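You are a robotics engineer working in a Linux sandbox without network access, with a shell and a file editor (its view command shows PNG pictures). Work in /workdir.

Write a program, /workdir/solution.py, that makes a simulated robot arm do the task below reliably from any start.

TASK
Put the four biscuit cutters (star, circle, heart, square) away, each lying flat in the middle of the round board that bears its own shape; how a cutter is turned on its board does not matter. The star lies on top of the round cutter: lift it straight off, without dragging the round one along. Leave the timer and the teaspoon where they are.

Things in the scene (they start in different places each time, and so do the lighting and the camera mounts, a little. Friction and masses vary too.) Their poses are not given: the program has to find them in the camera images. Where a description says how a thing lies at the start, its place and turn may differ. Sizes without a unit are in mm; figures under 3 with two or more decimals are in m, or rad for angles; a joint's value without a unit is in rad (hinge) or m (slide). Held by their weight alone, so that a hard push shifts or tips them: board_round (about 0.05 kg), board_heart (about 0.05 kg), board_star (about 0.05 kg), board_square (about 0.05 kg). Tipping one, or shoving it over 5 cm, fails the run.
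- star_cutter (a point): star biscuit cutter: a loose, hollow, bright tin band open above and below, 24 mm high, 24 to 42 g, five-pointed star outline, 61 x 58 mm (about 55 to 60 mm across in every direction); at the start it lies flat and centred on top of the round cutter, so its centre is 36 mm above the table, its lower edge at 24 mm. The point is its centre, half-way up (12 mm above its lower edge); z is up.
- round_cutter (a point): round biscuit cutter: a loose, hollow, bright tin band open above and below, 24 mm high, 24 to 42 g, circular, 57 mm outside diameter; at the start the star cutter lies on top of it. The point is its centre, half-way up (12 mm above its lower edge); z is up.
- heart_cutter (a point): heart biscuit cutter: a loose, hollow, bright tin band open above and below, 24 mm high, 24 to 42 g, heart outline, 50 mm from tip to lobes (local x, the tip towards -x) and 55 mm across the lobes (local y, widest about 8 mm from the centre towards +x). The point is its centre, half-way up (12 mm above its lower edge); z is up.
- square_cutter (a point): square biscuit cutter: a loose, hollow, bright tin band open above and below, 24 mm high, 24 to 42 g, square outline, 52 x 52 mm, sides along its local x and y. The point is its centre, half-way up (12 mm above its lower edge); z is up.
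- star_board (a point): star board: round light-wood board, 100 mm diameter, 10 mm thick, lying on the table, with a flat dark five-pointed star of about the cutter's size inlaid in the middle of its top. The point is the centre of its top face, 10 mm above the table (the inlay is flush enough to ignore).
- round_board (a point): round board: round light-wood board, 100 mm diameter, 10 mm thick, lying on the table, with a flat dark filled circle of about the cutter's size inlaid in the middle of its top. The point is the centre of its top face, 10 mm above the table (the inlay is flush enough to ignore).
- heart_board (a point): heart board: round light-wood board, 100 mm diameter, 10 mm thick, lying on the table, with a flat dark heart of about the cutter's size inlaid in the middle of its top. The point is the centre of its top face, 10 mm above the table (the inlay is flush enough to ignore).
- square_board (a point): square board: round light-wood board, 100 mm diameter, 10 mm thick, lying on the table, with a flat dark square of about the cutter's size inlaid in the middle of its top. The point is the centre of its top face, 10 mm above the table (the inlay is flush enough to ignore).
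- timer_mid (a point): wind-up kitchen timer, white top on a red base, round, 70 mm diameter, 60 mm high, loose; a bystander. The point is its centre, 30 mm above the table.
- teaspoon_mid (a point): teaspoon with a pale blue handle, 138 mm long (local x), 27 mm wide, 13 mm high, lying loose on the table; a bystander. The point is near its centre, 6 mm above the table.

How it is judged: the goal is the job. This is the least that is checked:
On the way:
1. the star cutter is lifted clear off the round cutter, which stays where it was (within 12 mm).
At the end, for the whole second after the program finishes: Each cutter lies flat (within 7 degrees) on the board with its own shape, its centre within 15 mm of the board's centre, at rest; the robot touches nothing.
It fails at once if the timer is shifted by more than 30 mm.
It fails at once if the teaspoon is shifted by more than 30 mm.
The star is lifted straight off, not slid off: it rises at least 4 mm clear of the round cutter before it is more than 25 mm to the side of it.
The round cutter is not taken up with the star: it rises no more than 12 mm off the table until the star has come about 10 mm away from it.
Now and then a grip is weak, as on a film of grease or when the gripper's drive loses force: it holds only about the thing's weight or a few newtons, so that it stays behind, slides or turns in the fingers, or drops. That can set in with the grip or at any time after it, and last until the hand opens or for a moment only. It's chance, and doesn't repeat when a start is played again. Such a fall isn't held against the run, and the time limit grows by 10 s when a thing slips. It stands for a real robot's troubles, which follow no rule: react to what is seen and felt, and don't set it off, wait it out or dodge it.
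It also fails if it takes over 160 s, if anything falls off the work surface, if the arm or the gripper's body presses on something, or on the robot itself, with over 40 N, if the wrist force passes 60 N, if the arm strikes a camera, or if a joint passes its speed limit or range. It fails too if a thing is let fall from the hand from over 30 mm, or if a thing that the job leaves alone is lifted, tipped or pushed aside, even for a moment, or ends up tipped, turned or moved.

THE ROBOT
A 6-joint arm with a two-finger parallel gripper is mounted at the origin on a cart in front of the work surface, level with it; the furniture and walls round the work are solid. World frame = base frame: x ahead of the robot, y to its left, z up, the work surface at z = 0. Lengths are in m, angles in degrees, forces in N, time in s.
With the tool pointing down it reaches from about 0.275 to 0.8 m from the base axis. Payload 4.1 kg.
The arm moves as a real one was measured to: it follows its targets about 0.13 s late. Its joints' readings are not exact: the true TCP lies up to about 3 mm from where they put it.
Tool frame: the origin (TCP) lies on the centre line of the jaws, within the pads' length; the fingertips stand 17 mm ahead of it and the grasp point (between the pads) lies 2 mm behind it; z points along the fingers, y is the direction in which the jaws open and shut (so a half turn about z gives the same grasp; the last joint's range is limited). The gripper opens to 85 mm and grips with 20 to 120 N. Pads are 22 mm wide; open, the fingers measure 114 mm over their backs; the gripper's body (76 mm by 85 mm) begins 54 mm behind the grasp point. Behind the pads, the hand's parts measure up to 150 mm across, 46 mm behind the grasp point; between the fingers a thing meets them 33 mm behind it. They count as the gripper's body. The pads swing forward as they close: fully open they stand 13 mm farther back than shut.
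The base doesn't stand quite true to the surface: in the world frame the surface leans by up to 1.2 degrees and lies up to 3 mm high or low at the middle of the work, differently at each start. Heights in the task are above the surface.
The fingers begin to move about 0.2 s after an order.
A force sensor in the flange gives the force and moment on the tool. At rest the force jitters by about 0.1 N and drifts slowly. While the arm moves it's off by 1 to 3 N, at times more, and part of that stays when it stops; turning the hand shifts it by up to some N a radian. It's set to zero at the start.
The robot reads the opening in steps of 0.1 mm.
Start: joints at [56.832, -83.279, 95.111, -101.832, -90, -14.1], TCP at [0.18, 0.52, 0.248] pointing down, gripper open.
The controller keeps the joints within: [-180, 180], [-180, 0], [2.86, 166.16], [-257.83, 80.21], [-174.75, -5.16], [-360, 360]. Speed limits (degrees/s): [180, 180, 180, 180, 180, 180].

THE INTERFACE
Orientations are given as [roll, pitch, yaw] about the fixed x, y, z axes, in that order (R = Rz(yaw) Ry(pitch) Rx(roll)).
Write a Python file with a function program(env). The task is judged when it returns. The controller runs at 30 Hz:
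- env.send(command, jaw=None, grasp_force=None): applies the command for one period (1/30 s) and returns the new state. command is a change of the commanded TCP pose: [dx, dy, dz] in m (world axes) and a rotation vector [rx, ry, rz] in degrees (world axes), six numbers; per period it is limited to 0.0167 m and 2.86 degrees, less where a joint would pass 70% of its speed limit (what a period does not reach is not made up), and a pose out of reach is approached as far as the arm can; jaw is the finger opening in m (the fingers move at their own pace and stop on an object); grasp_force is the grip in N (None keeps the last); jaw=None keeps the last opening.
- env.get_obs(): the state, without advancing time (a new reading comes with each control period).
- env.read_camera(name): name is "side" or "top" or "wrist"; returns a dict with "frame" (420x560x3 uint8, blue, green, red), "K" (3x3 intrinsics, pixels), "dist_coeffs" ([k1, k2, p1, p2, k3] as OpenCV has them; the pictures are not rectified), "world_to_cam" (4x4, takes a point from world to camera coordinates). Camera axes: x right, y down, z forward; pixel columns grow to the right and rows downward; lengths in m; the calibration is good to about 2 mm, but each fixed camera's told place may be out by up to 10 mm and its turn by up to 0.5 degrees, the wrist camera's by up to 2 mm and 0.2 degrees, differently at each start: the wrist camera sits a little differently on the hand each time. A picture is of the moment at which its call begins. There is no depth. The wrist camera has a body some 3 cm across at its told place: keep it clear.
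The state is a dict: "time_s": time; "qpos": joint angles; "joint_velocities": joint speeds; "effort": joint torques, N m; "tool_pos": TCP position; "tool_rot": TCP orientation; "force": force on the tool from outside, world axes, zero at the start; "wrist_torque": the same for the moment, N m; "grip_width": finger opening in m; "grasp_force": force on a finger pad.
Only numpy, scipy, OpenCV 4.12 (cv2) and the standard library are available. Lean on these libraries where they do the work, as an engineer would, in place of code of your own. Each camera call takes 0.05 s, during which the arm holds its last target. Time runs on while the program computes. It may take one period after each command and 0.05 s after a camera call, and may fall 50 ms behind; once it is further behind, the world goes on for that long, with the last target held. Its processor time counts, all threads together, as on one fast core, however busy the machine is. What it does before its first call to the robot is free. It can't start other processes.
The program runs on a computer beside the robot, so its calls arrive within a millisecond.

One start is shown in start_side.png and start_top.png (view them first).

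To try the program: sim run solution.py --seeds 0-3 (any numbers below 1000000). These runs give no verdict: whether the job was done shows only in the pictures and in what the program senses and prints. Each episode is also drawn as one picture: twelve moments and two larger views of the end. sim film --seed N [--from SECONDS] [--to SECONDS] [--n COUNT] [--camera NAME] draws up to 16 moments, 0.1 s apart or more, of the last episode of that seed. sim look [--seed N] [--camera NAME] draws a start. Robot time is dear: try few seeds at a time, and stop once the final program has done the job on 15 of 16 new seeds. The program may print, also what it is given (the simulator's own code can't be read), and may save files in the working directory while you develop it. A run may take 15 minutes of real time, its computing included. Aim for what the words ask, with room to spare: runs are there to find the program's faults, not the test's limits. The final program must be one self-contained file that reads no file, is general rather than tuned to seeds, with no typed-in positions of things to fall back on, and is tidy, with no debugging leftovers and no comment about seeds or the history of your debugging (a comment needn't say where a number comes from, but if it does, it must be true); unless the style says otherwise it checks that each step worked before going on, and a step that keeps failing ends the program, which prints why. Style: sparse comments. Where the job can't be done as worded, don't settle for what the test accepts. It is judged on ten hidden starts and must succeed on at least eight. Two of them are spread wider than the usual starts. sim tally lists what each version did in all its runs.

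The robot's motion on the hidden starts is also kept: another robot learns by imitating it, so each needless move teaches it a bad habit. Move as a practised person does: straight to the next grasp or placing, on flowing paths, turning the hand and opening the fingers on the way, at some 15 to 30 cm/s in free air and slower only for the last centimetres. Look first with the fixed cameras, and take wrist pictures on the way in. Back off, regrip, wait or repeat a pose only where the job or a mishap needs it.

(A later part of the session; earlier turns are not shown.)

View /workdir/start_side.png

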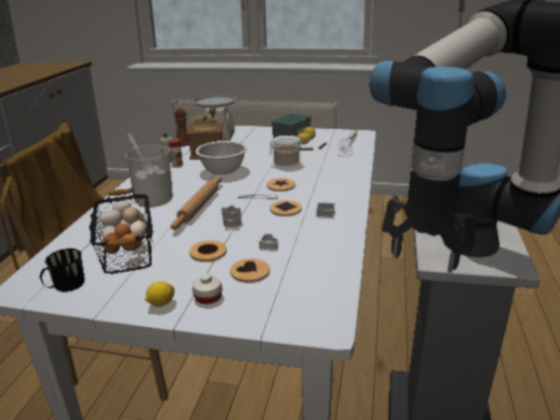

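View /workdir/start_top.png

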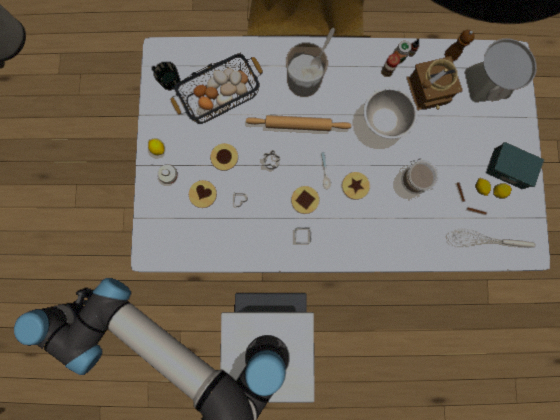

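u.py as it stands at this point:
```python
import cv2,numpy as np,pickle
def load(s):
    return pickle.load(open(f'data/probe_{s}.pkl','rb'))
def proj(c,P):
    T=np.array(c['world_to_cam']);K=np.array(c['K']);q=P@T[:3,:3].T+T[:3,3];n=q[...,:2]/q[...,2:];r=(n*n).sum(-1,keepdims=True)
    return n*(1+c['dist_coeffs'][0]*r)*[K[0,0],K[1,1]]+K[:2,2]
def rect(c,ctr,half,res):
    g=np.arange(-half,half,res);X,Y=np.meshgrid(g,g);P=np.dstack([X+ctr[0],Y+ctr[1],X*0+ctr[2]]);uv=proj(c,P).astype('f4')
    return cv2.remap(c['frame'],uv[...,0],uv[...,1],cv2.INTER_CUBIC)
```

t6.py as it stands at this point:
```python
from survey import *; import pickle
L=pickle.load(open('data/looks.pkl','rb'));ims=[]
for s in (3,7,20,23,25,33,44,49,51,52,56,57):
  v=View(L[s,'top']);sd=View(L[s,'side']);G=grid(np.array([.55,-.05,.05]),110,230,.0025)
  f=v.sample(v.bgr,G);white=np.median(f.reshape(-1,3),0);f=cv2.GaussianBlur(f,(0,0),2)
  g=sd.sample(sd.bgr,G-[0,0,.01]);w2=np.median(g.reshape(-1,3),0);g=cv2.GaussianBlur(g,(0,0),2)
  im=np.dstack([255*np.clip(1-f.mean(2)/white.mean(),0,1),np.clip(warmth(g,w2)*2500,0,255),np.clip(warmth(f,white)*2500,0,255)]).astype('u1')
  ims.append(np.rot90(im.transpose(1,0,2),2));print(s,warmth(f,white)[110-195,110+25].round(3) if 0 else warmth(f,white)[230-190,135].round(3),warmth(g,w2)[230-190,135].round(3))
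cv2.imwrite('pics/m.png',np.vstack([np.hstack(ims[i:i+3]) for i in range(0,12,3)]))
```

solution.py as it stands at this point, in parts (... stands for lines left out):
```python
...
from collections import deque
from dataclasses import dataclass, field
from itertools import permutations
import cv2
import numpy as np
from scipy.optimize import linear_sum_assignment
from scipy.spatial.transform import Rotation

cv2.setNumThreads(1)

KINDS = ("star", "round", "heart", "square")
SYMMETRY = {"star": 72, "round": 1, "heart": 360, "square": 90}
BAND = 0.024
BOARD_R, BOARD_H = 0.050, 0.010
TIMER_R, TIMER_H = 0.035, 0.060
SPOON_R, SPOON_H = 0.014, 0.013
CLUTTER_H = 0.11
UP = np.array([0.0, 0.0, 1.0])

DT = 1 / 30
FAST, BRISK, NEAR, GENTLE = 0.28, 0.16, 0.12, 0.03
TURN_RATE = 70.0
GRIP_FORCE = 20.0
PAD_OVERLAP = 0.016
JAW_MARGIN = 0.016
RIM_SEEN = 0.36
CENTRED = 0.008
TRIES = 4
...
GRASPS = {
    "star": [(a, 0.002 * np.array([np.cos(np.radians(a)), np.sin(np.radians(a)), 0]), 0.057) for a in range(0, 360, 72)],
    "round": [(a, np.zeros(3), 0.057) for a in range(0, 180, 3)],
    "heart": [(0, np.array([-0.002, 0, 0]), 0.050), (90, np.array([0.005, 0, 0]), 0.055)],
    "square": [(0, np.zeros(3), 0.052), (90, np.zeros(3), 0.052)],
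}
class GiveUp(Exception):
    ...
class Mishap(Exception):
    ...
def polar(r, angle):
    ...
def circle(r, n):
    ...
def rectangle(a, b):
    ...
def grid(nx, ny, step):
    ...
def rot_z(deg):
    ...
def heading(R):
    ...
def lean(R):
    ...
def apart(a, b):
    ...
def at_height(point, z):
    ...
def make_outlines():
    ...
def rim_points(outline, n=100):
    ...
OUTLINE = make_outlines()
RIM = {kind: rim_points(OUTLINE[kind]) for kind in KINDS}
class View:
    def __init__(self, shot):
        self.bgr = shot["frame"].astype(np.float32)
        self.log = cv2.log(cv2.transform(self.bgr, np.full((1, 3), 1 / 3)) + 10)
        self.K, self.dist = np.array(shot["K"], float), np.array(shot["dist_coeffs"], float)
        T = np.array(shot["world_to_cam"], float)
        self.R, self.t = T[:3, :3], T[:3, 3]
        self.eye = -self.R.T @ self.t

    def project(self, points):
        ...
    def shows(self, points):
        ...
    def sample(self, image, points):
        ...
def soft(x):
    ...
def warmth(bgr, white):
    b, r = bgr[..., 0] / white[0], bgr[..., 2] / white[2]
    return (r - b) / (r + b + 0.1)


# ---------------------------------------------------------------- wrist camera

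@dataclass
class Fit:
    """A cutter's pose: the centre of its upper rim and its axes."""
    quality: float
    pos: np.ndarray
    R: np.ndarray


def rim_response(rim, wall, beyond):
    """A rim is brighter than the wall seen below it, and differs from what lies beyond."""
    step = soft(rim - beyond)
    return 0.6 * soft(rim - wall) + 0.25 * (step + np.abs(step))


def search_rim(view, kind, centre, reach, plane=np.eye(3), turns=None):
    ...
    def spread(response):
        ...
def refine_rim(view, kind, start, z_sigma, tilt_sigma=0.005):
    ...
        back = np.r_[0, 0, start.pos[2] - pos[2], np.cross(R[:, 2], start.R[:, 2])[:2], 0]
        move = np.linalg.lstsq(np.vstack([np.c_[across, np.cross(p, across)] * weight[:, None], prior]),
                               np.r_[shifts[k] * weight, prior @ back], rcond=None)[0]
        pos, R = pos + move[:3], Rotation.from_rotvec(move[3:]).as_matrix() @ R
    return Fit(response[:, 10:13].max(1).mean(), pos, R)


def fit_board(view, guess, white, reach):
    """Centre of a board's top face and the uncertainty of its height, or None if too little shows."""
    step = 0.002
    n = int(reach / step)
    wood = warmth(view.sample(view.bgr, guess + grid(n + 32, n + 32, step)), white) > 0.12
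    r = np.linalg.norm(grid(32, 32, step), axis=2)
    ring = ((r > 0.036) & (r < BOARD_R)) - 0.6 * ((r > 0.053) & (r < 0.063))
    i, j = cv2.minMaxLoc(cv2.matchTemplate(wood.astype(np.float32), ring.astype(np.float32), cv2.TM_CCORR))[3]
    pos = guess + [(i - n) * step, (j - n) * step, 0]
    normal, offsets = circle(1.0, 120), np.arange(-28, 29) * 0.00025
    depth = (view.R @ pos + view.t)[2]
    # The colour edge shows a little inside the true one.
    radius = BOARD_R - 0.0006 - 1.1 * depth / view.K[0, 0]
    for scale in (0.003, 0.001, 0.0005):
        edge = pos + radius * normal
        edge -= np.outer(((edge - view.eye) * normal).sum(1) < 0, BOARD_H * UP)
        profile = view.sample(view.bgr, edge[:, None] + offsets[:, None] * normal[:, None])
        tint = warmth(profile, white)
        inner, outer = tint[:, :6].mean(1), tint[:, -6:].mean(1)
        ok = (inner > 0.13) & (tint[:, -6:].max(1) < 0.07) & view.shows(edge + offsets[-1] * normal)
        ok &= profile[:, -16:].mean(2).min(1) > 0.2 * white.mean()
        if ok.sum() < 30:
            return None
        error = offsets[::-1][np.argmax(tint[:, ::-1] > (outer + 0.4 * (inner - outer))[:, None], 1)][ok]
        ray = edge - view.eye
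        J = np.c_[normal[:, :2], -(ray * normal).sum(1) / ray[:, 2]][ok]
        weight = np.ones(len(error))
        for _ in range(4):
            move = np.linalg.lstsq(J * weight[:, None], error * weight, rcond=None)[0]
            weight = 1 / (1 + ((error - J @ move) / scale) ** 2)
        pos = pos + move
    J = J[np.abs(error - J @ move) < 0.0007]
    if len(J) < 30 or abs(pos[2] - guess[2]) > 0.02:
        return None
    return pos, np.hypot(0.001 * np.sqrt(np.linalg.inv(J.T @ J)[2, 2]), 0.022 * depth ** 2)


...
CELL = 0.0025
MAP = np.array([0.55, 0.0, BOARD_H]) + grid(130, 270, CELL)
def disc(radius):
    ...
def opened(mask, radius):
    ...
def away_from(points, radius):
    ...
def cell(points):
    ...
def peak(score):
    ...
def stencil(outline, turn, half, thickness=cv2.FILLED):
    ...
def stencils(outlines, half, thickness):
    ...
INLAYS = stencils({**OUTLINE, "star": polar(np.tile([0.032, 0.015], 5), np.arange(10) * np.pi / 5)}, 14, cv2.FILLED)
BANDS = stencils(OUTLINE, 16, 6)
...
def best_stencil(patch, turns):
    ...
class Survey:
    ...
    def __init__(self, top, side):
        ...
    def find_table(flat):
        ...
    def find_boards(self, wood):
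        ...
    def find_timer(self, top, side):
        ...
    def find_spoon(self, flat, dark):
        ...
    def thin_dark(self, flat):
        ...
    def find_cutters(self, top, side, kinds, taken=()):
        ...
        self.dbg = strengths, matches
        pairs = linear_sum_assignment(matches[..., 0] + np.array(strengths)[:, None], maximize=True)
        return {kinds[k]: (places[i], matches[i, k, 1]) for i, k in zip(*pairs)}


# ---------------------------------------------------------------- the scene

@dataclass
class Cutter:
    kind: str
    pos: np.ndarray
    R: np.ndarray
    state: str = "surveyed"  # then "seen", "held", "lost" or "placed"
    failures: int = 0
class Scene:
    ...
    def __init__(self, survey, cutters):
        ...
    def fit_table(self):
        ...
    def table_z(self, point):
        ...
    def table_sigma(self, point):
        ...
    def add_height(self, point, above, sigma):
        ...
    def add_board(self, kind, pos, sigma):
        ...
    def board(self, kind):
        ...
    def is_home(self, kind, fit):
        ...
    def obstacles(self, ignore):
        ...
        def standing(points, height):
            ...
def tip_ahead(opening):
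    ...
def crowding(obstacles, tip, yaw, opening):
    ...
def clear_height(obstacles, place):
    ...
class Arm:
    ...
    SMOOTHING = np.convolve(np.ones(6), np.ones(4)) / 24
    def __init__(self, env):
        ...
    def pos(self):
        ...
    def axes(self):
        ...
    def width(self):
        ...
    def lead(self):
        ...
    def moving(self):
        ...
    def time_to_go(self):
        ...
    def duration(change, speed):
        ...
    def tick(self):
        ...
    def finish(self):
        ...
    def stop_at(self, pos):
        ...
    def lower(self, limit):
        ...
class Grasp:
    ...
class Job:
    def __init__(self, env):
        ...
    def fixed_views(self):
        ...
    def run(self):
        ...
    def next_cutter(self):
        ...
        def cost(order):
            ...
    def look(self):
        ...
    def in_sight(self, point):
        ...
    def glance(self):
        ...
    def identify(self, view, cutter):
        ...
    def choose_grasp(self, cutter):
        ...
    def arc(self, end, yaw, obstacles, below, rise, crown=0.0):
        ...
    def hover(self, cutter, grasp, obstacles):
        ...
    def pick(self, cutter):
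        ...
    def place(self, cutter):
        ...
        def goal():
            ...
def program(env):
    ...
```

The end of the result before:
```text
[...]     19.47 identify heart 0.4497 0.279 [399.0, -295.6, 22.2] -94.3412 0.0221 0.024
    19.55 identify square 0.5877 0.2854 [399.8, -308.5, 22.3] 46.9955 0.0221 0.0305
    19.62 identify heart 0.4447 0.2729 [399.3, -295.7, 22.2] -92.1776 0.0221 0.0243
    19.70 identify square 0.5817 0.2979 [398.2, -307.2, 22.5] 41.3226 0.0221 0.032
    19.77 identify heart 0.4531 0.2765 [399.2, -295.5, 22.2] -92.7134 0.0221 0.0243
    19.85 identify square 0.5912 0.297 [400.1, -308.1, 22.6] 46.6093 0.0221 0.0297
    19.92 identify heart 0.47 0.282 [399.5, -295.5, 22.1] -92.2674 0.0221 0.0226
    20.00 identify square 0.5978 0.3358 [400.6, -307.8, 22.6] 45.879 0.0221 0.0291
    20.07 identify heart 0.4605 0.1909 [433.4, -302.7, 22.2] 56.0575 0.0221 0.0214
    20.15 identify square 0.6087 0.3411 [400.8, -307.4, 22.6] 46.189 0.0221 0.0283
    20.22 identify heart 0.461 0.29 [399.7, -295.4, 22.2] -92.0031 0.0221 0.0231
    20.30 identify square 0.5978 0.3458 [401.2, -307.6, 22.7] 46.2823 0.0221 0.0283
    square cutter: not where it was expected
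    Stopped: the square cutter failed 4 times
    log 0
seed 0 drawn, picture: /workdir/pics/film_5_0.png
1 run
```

```bash
cd /workdir; cat > show.py <<'E'
import pickle,sys,cv2,numpy as np
L=pickle.load(open(f'data/run_{sys.argv[1]}.pkl','rb'));S=[s for s in L['shots'] if s['name']=='wrist']
lo=float(sys.argv[2]) if len(sys.argv)>2 else 0
S=[s for s in S if s['obs']['time_s']>=lo][:16];ims=[]
for s in S:
  im=cv2.convertScaleAbs(s['frame'],alpha=1.3);cv2.putText(im,f"{s['obs']['time_s']:.2f} z={s['obs']['tool_pos'][2]:.3f}",(5,20),0,.6,(0,0,255),2);ims.append(im[:,40:520])
ims+=[0*ims[0]]*(-len(ims)%4)
cv2.imwrite('pics/m.png',np.vstack([np.hstack(ims[i:i+4]) for i in range(0,len(ims),4)]))
E
python3 show.py 0
```

View /workdir/pics/m.png

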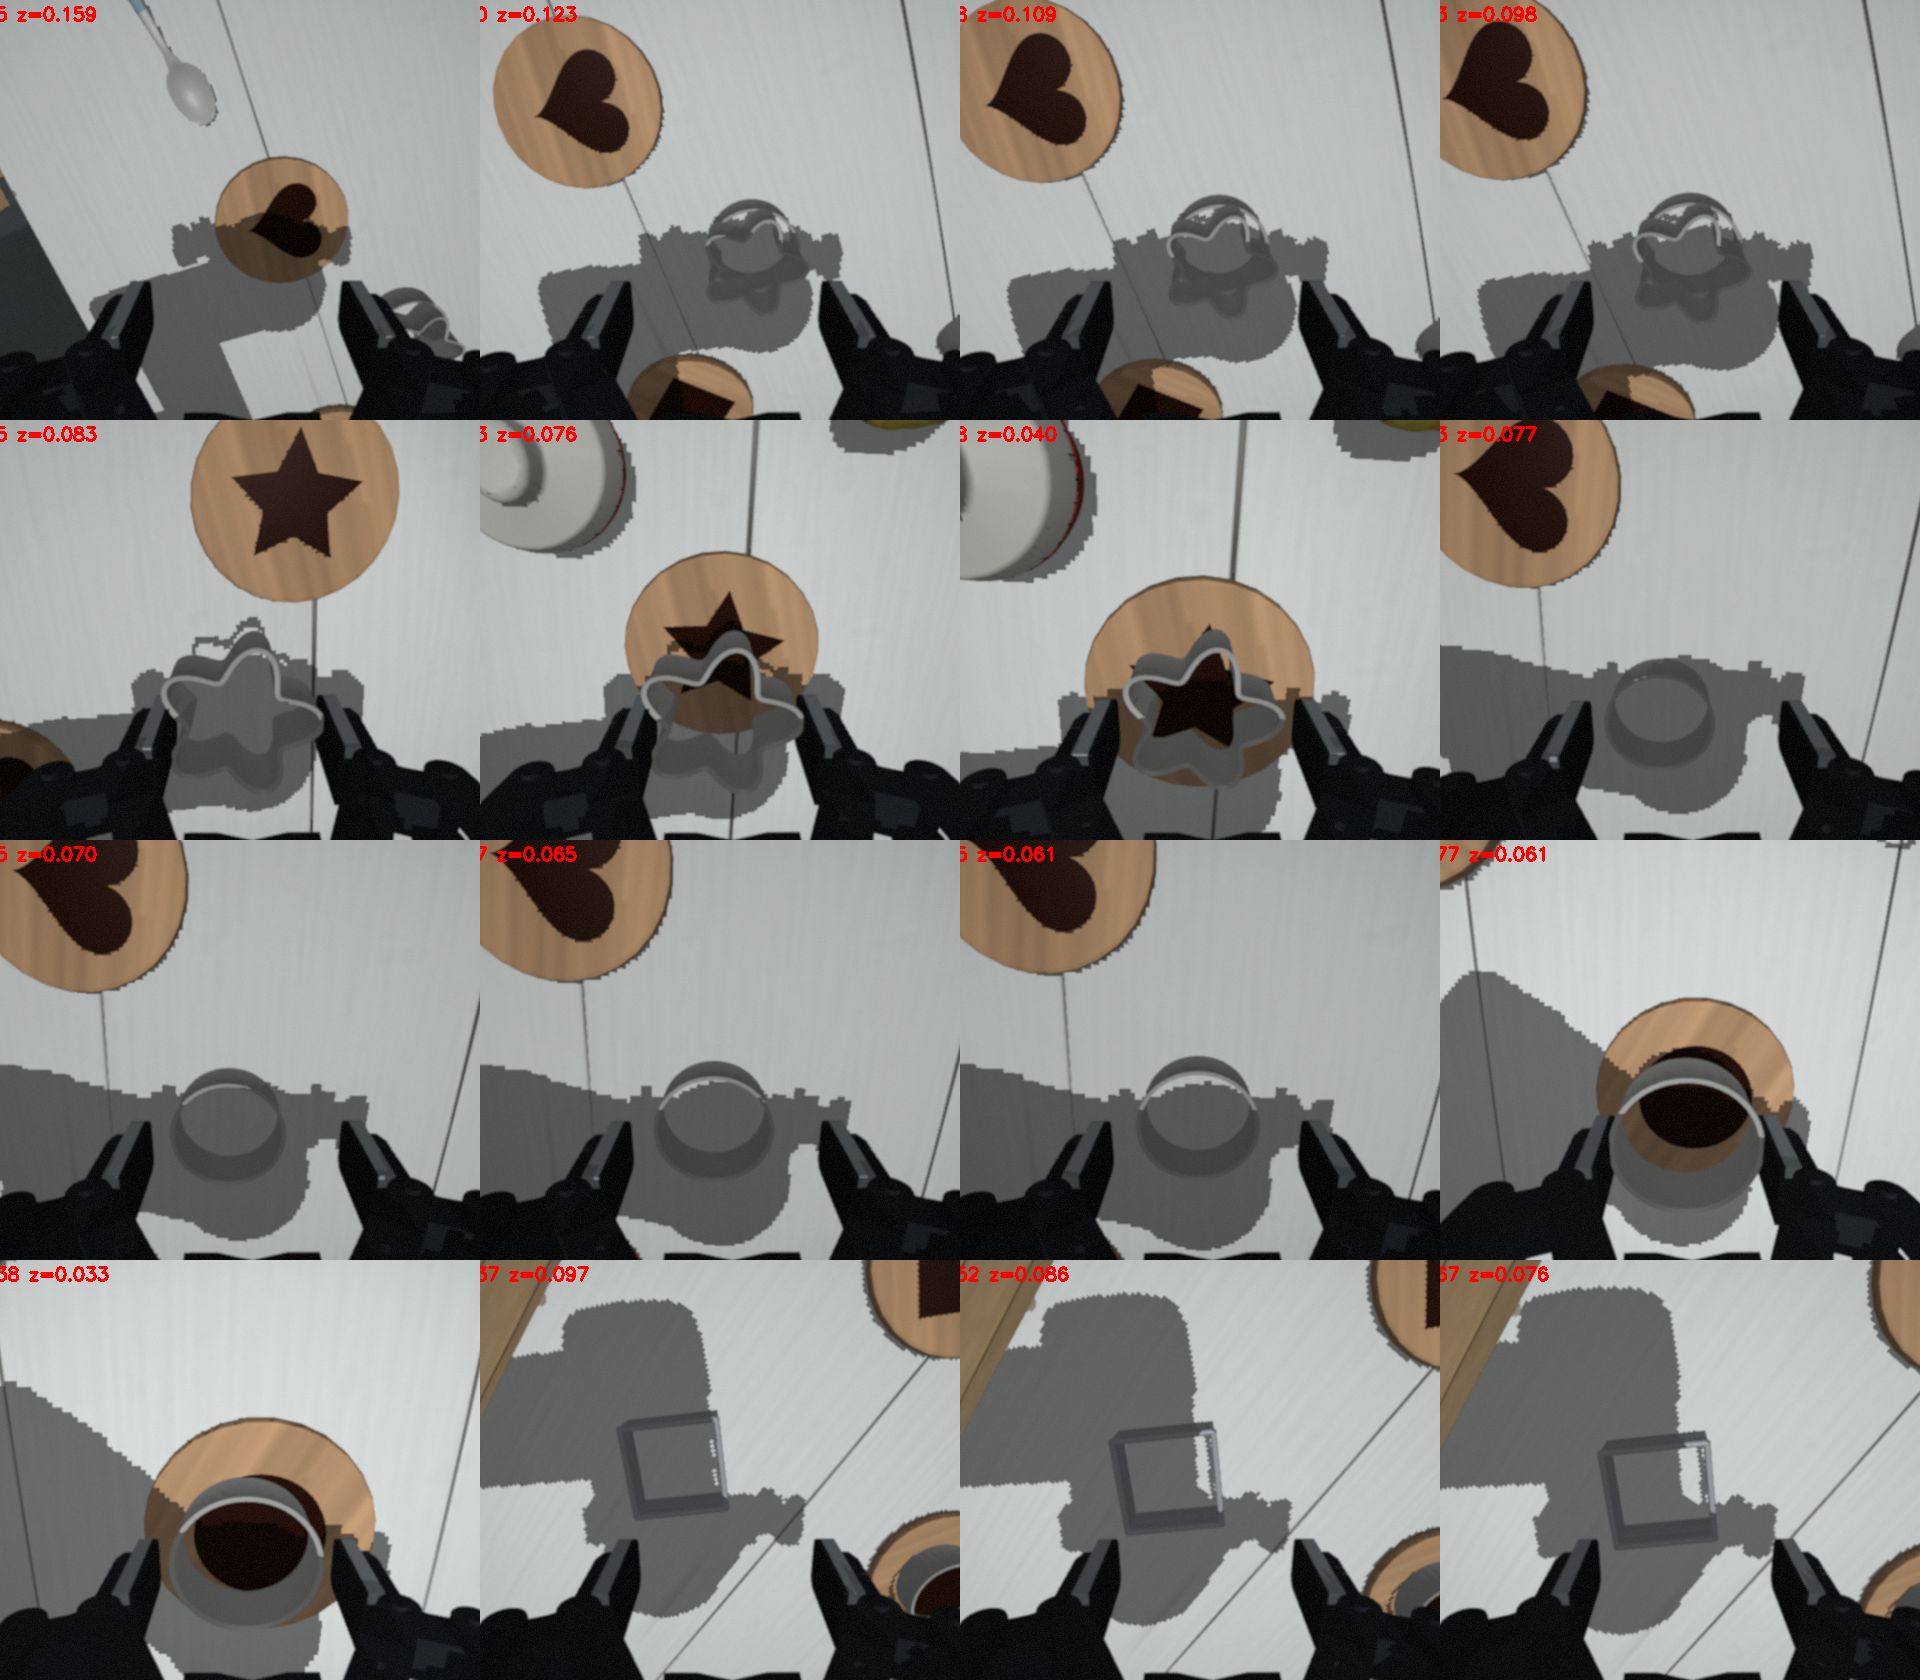

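```bash
cd /workdir; cat > t7.py <<'E'
from solution import *; import pickle
L=pickle.load(open('data/run_0.pkl','rb'));S=[s for s in L['shots'] if s['name']=='wrist']
ims=[]
for i,p in ((1,[.542,-.011,.051]),(7,[.544,-.012,.027]),(10,[.544,-.012,.027]),(13,[.4,-.308,.022]),(19,[.4,-.308,.022]),(5,None)):
  v=View(S[i]);p=S[i]['obs']['tool_pos']+[0,0,.002] if p is None else p
  im=v.sample(v.log,np.array(p)+grid(300,300,.00015));ims.append(np.clip((im-np.log(55))/.7*255,0,255).astype('u1'))
cv2.imwrite('pics/m.png',np.vstack([np.hstack(ims[:3]),np.hstack(ims[3:])]))
v=View(S[7]);print(v.log[330:360,270:300].std(),v.log[50:80,330:360].std())
E
python3 t7.py
```

View /workdir/pics/m.png

```text
0.10420643 0.007986566
```

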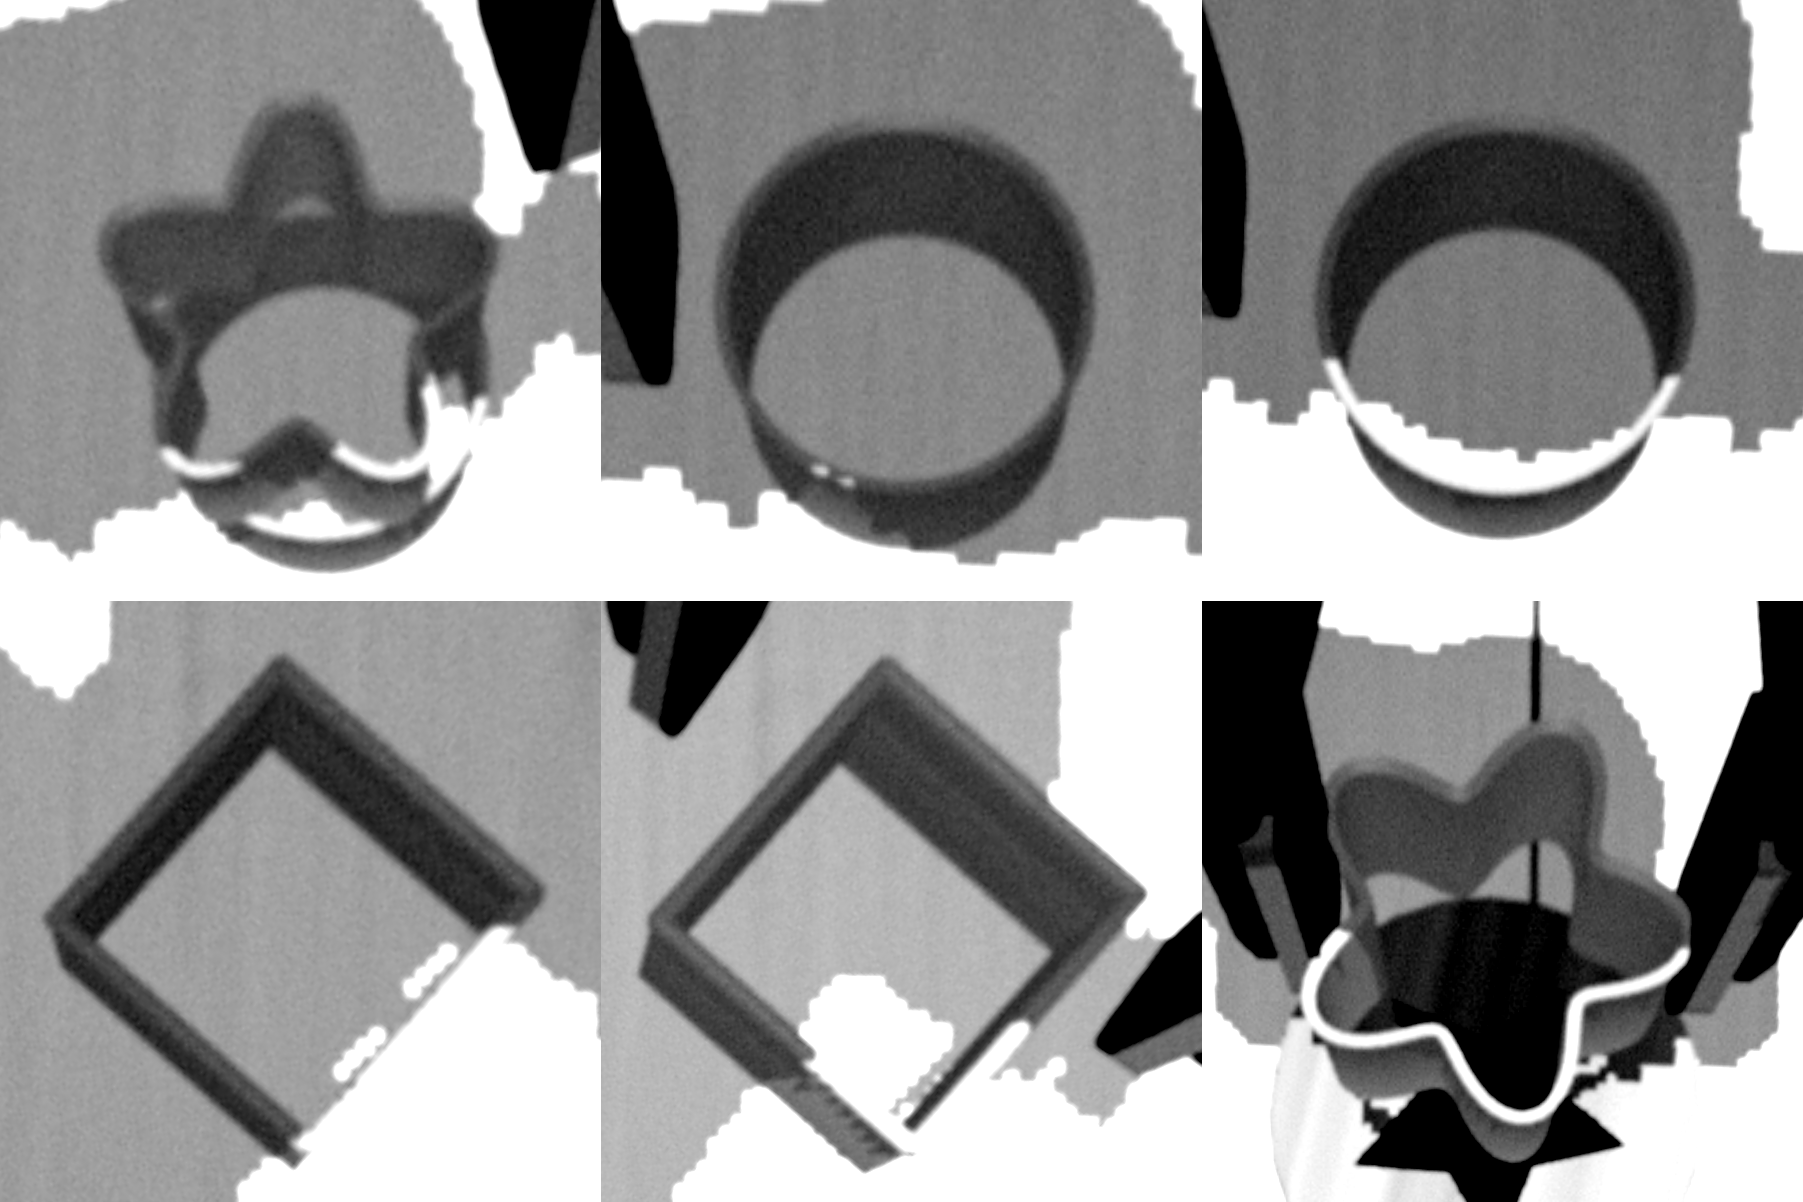

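```bash
cd /workdir; cat > edit1.py <<'E'
s=open('solution.py').read()
a=s.index('def rim_response');b=s.index('def fit_board')
s=s[:a]+'''def edge_strength(along, across, floor):
    """Signed measure, whatever the contrast, of an edge that runs across the direction of along."""
    e = along / (np.hypot(along, across) + floor)
    return e * np.abs(e)


def bands(kind, stacked):
    """The lower edges that show: their points, normals and depth below the rim."""
    return [(*RIM[kind], BAND)] + [(*RIM["round"], 2 * BAND)] * stacked


def search_rim(view, kind, centre, reach, plane=np.eye(3), turns=None, stacked=False):
    """Best match of a cutter's edges over places and turns in a plane."""
    step, margin, bins = 0.001, 60, 16
    n = int(reach / step)
    flat = view.sample(view.smooth, centre + grid(n + margin, n + margin, step) @ plane.T)
    gx, gy = cv2.Sobel(flat, -1, 1, 0, scale=1 / 8), cv2.Sobel(flat, -1, 0, 1, scale=1 / 8)
    ways = circle(1.0, bins)[:, :2].tolist()
    darker = [edge_strength(-gx * x - gy * y, gx * y - gy * x, 0.012) for x, y in ways[:bins // 2]]
    darker += [-e for e in darker]
    edges = [np.abs(e) for e in darker[:bins // 2]]

    def beside(image, way, by):
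        return cv2.warpAffine(image, np.c_[np.eye(2), -np.multiply(way, by / step)], image.shape)

    # A rim is brighter than the wall seen below it, and differs from what lies beyond.
    rims = [0.5 * beside(darker[b], way, BEAD[kind]) + 0.5 * beside(edges[b % len(edges)], way, -BEAD[kind])
            for b, way in enumerate(ways)]
    feet = [e * 0.5 / (1 + stacked) for e in edges]
    eye = plane.T @ (view.eye - centre)

    def tally(maps, points, ways):
        total = np.zeros((2 * n + 1, 2 * n + 1), np.float32)
        cells = np.clip(np.rint(points[:, :2] / step).astype(int) + margin, 0, 2 * margin)
        which = np.rint(np.arctan2(ways[:, 1], ways[:, 0]) / (2 * np.pi) * bins).astype(int) % len(maps)
        for (i, j), b in zip(cells.tolist(), which.tolist()):
            total += maps[b][j:j + 2 * n + 1, i:i + 2 * n + 1]
        return total / len(points)

    found = []
    for turn in range(0, SYMMETRY[kind], 6) if turns is None else turns:
        R = rot_z(turn)
        p, normal = (a[::2] @ R.T for a in RIM[kind])
        total = tally(rims, p, normal * np.sign(((eye - p) * normal).sum(1, keepdims=True)))
        for p, normal, depth in bands(kind, stacked):
            p = p[::2] @ R.T
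            total += tally(feet, p + (eye - p) * depth / (eye[2] + depth), normal[::2] @ R.T)
        _, best, _, (i, j) = cv2.minMaxLoc(total)
        found.append(Fit(best / 1.5, centre + plane @ [(i - n) * step, (j - n) * step, 0], plane @ R))
    return max(found, key=lambda fit: fit.quality)


def edge_profiles(view, points, normal, axis):
    """Edge strength along each normal, turned towards the side on which the wall shows."""
    ray = points - view.eye
    normal = normal * -np.sign((normal * ray).sum(1, keepdims=True))
    tangent = np.cross(axis, normal)
    line = points[:, None] + np.arange(-27, 28)[:, None] * PROFILE_STEP * normal[:, None]
    left, right = (view.sample(view.smooth, line + side * 0.0005 * tangent[:, None]) for side in (-1, 1))
    darker = (left + right)[:, :-4] / 2 - (left + right)[:, 4:] / 2
    strength = edge_strength(darker, (left - right)[:, 2:-2], 0.012)
    # The normal as it bears on the pose: sliding along the line of sight changes nothing.
    bearing = normal - np.outer((normal * ray).sum(1) / (ray @ axis), axis)
    return strength, strength * np.abs(darker) ** 0.4, bearing


def refine_rim(view, kind, start, z_sigma, tilt_sigma=0.005, stacked=False):
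    """Gauss-Newton fit of a cutter's edges, held to the starting height and tilt as the sigmas say."""
    shifts, bead = np.arange(-18, 19) * PROFILE_STEP, round(BEAD[kind] / PROFILE_STEP)
    prior = np.diag([10, 10, 1 / z_sigma, 1 / tilt_sigma, 1 / tilt_sigma, 1])
    pos, R = start.pos, start.R

    def part(profile, by):
        return profile[:, 7 + by:44 + by]

    for window in (0.003, 0.002, 0.0015, 0.001, 0.001):
        rows, errors, quality = [prior], [prior @ np.r_[0, 0, start.pos[2] - pos[2], np.cross(R[:, 2], start.R[:, 2])[:2], 0]], 0
        for p, normal, depth in [(*RIM[kind], 0)] + bands(kind, stacked):
            p = (p - depth * UP) @ R.T
            *measures, bearing = edge_profiles(view, pos + p, normal @ R.T, R[:, 2])
            if depth:
                strength, sharp = (np.abs(part(m, FOOT_SHIFT)) for m in measures)
            else:
                strength, sharp = ((part(m, bead) + np.abs(part(m, -bead))) / 2 for m in measures)
            k = np.argmax(cv2.blur(sharp, (1, 3)) * np.exp(-0.3 * (shifts / window) ** 2), 1)
            share = 0.5 / (1 + stacked) if depth else 1.0
            weight = share * np.maximum(strength[np.arange(len(k)), k], 0) / np.hypot(1, 2 * shifts[k] / window) / 0.0015
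            rows.append(np.c_[bearing, np.cross(p, bearing)] * weight[:, None])
            errors.append(shifts[k] * weight)
            quality += share * strength[:, 17:20].max(1).mean() / 1.5
        move = np.linalg.lstsq(np.vstack(rows), np.concatenate(errors), rcond=None)[0]
        pos, R = pos + move[:3], Rotation.from_rotvec(move[3:]).as_matrix() @ R
    return Fit(quality, pos, R)


'''+s[b:]
s=s.replace('''BAND = 0.024
''','''BAND = 0.024
BEAD = {"star": 0.001, "round": 0.001, "heart": 0.001, "square": 0.00125}  # half the rim's width in a picture
''')
s=s.replace('''@dataclass
class Fit:''','''PROFILE_STEP = 0.00025
FOOT_SHIFT = 2


@dataclass
class Fit:''')
s=s.replace('''        self.K, self.dist =''','''        self.smooth = cv2.GaussianBlur(self.log, (3, 3), 0.6)
        self.K, self.dist =''')
open('solution.py','w').write(s)
E
python3 edit1.py
cat > t8.py <<'E'
from solution import *; import pickle,time,solution
from u import load
np.set_printoptions(precision=1,suppress=True)
C=[]
T={23:(-.0007,.0032,.009),20:(-.002,.002,.003),15:(.001,-.003,-.0075)}
for s,ks in ((23,('square','heart','star')),(20,('star','heart','square')),(15,('square','star','heart'))):
  log,_=load(s); w=[c for c in log if c['name']=='wrist']
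  for k,kind in enumerate(ks):
    for j in (1,3,4): C.append((s,kind,w[5*k+j],np.r_[w[5*k+4]['obs']['tool_pos'][:2],T[s][k]]))
S=[s for s in pickle.load(open('data/run_0.pkl','rb'))['shots'] if s['name']=='wrist']
for i in (1,2,3): C.append((0,'star',S[i],np.array([.542,-.011,.0025])))
for i in (7,8,10): C.append((0,'round',S[i],np.array([.542,-.011,.0025])))
for i in (13,15,19): C.append((0,'square',S[i],np.array([.4,-.308,-.002])))
ims=[]
for n,(s,kind,c,p) in enumerate(C):
  v=View(c);out=''
  for kk in KINDS:
    st=kk=='star';t=time.time();a=search_rim(v,kk,p+UP*BAND*(1+st),.04,stacked=st);t1=time.time();f=refine_rim(v,kk,a,.05,stacked=st);t2=time.time()
    out+=f" {'*' if kk==kind else ' '}{a.quality:.2f}/{f.quality:.2f}"
    if kk==kind: r=f,a,t1-t,t2-t1
  f,a,t1,t2=r;print(s,kind[:3],out,f.pos*1000,'dz %.1f'%((f.pos-a.pos)[2]*1000),'%.1f %.3f %.3f'%(heading(f.R),t1,t2), 'lean %.1f'%lean(refine_rim(v,kind,f,.05,.2,stacked=kind=='star').R))
  if n%3==2:
    im=cv2.convertScaleAbs(v.sample(v.bgr,f.pos+grid(230,230,.0002)),alpha=1.5)
    for q in RIM[kind][0]@f.R.T: cv2.circle(im,np.rint(q[:2]/.0002+230).astype(int).tolist(),1,(0,0,255),-1)
    ims.append(im)
cv2.imwrite('pics/m.png',np.vstack([np.hstack(ims[i:i+4]) for i in range(0,12,4)]))
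E
python3 t8.py
```

View /workdir/pics/m.png

```text
23 squ   0.29/0.33  0.30/0.37  0.41/0.46 *0.49/0.65 [534.7 382.1  23.8] dz 0.5 31.6 0.015 0.007 lean 2.0
23 squ   0.27/0.32  0.35/0.41  0.40/0.46 *0.54/0.69 [534.8 383.2  26. ] dz 2.7 31.8 0.013 0.007 lean 2.3
23 squ   0.28/0.32  0.34/0.36  0.39/0.44 *0.54/0.70 [534.8 383.3  25.7] dz 2.4 31.7 0.015 0.007 lean 1.8
23 hea   0.25/0.27  0.29/0.36 *0.45/0.60  0.29/0.35 [515.8  66.8  22.8] dz -4.4 25.3 0.027 0.007 lean 1.8
23 hea   0.24/0.27  0.25/0.34 *0.42/0.68  0.28/0.29 [516.   67.6  23.3] dz -3.9 25.3 0.027 0.007 lean 1.8
23 hea   0.25/0.25  0.24/0.29 *0.43/0.70  0.26/0.30 [515.9  67.9  24.4] dz -2.8 25.3 0.027 0.007 lean 1.5
23 sta  *0.54/0.67  0.39/0.45  0.40/0.45  0.33/0.37 [ 587.8 -372.3   56.8] dz -0.2 25.8 0.015 0.010 lean 2.0
23 sta  *0.52/0.70  0.41/0.51  0.37/0.44  0.35/0.42 [ 587.7 -372.5   57. ] dz 0.0 25.0 0.014 0.010 lean 1.9
23 sta  *0.50/0.71  0.40/0.55  0.39/0.45  0.37/0.40 [ 587.3 -372.4   57.6] dz 0.6 25.0 0.014 0.010 lean 1.2
20 sta  *0.67/0.74  0.48/0.54  0.41/0.44  0.42/0.48 [417.8 179.8  44.5] dz -1.5 47.5 0.015 0.010 lean 1.0
20 sta  *0.66/0.74  0.48/0.53  0.43/0.46  0.37/0.42 [417.5 179.7  44.2] dz -1.8 47.8 0.014 0.010 lean 0.6
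20 sta  *0.65/0.76  0.43/0.49  0.38/0.42  0.35/0.41 [417.6 179.8  44.4] dz -1.6 47.8 0.014 0.010 lean 0.1
20 hea   0.26/0.31  0.37/0.47 *0.67/0.75  0.39/0.44 [ 518.8 -122.4   21.1] dz -4.9 112.6 0.028 0.007 lean 3.7
20 hea   0.27/0.29  0.34/0.46 *0.66/0.77  0.37/0.46 [ 518.6 -121.4   22.8] dz -3.2 112.5 0.027 0.007 lean 3.2
20 hea   0.27/0.28  0.34/0.44 *0.68/0.79  0.35/0.45 [ 518.8 -121.2   23.8] dz -2.2 112.9 0.027 0.007 lean 2.7
20 squ   0.27/0.32  0.43/0.53  0.42/0.44 *0.58/0.79 [ 413.6 -297.9   27.4] dz 0.4 74.6 0.013 0.007 lean 1.6
20 squ   0.27/0.31  0.41/0.47  0.41/0.44 *0.66/0.82 [ 413.3 -297.7   27. ] dz 0.0 74.9 0.014 0.007 lean 1.4
20 squ   0.27/0.32  0.42/0.47  0.42/0.49 *0.64/0.77 [ 413.2 -297.6   27.5] dz 0.5 75.0 0.013 0.007 lean 1.4
15 squ   0.33/0.36  0.50/0.58  0.46/0.51 *0.71/0.78 [539.7 144.7  18.6] dz -6.4 38.2 0.013 0.007 lean 4.5
15 squ   0.32/0.32  0.49/0.58  0.44/0.53 *0.64/0.79 [538.8 146.1  20. ] dz -5.0 37.7 0.013 0.007 lean 0.5
15 squ   0.29/0.33  0.48/0.55  0.44/0.49 *0.63/0.82 [538.9 147.   24.8] dz -0.2 38.0 0.013 0.007 lean 1.6
15 sta  *0.60/0.63  0.45/0.48  0.40/0.41  0.38/0.40 [ 529.5 -113.    39.1] dz -5.9 8.4 0.014 0.010 lean 3.7
15 sta  *0.64/0.69  0.42/0.51  0.40/0.43  0.38/0.35 [ 529.3 -110.9   38.8] dz -6.2 7.9 0.013 0.010 lean 3.0
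15 sta  *0.63/0.67  0.42/0.49  0.40/0.41  0.35/0.36 [ 529.3 -109.8   43.7] dz -1.3 7.8 0.013 0.010 lean 2.0
15 hea   0.29/0.31  0.39/0.44 *0.70/0.70  0.35/0.43 [ 552.6 -385.1   13. ] dz -3.5 -132.0 0.026 0.007 lean 6.6
15 hea   0.27/0.30  0.37/0.44 *0.75/0.78  0.38/0.41 [ 552.7 -383.9   11.8] dz -4.7 -132.4 0.026 0.007 lean 1.6
15 hea   0.24/0.23  0.36/0.45 *0.74/0.79  0.33/0.38 [ 552.6 -383.5   14.6] dz -1.9 -132.5 0.026 0.007 lean 1.5
0 sta  *0.52/0.57  0.42/0.50  0.30/0.36  0.33/0.39 [541.7 -11.2  50.7] dz 0.2 54.5 0.014 0.010 lean 0.8
0 sta  *0.54/0.60  0.41/0.48  0.32/0.37  0.32/0.41 [541.8 -11.4  50.4] dz -0.1 54.5 0.013 0.010 lean 0.5
0 sta  *0.54/0.62  0.41/0.49  0.32/0.39  0.31/0.42 [541.9 -11.1  50.8] dz 0.3 54.6 0.013 0.010 lean 0.5
0 rou   0.25/0.29 *0.58/0.68  0.33/0.38  0.33/0.38 [544.3 -13.5  23.6] dz -2.9 -0.2 0.009 0.007 lean 0.1
0 rou   0.24/0.26 *0.60/0.71  0.32/0.39  0.31/0.38 [544.4 -13.3  23.7] dz -2.8 -0.1 0.009 0.007 lean 0.3
0 rou   0.22/0.27 *0.67/0.79  0.35/0.41  0.34/0.38 [544.5 -13.   23.9] dz -2.6 0.1 0.009 0.007 lean 0.3
0 squ   0.26/0.30  0.39/0.42  0.34/0.47 *0.56/0.65 [ 399.1 -306.8   23.9] dz 1.9 41.9 0.013 0.007 lean 1.5
0 squ   0.28/0.32  0.41/0.43  0.35/0.44 *0.65/0.77 [ 399.1 -306.2   24.9] dz 2.9 41.8 0.013 0.007 lean 0.8
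0 squ   0.27/0.31  0.41/0.45  0.39/0.44 *0.70/0.80 [ 399.2 -306.5   23.7] dz 1.7 41.8 0.013 0.007 lean 0.3
```

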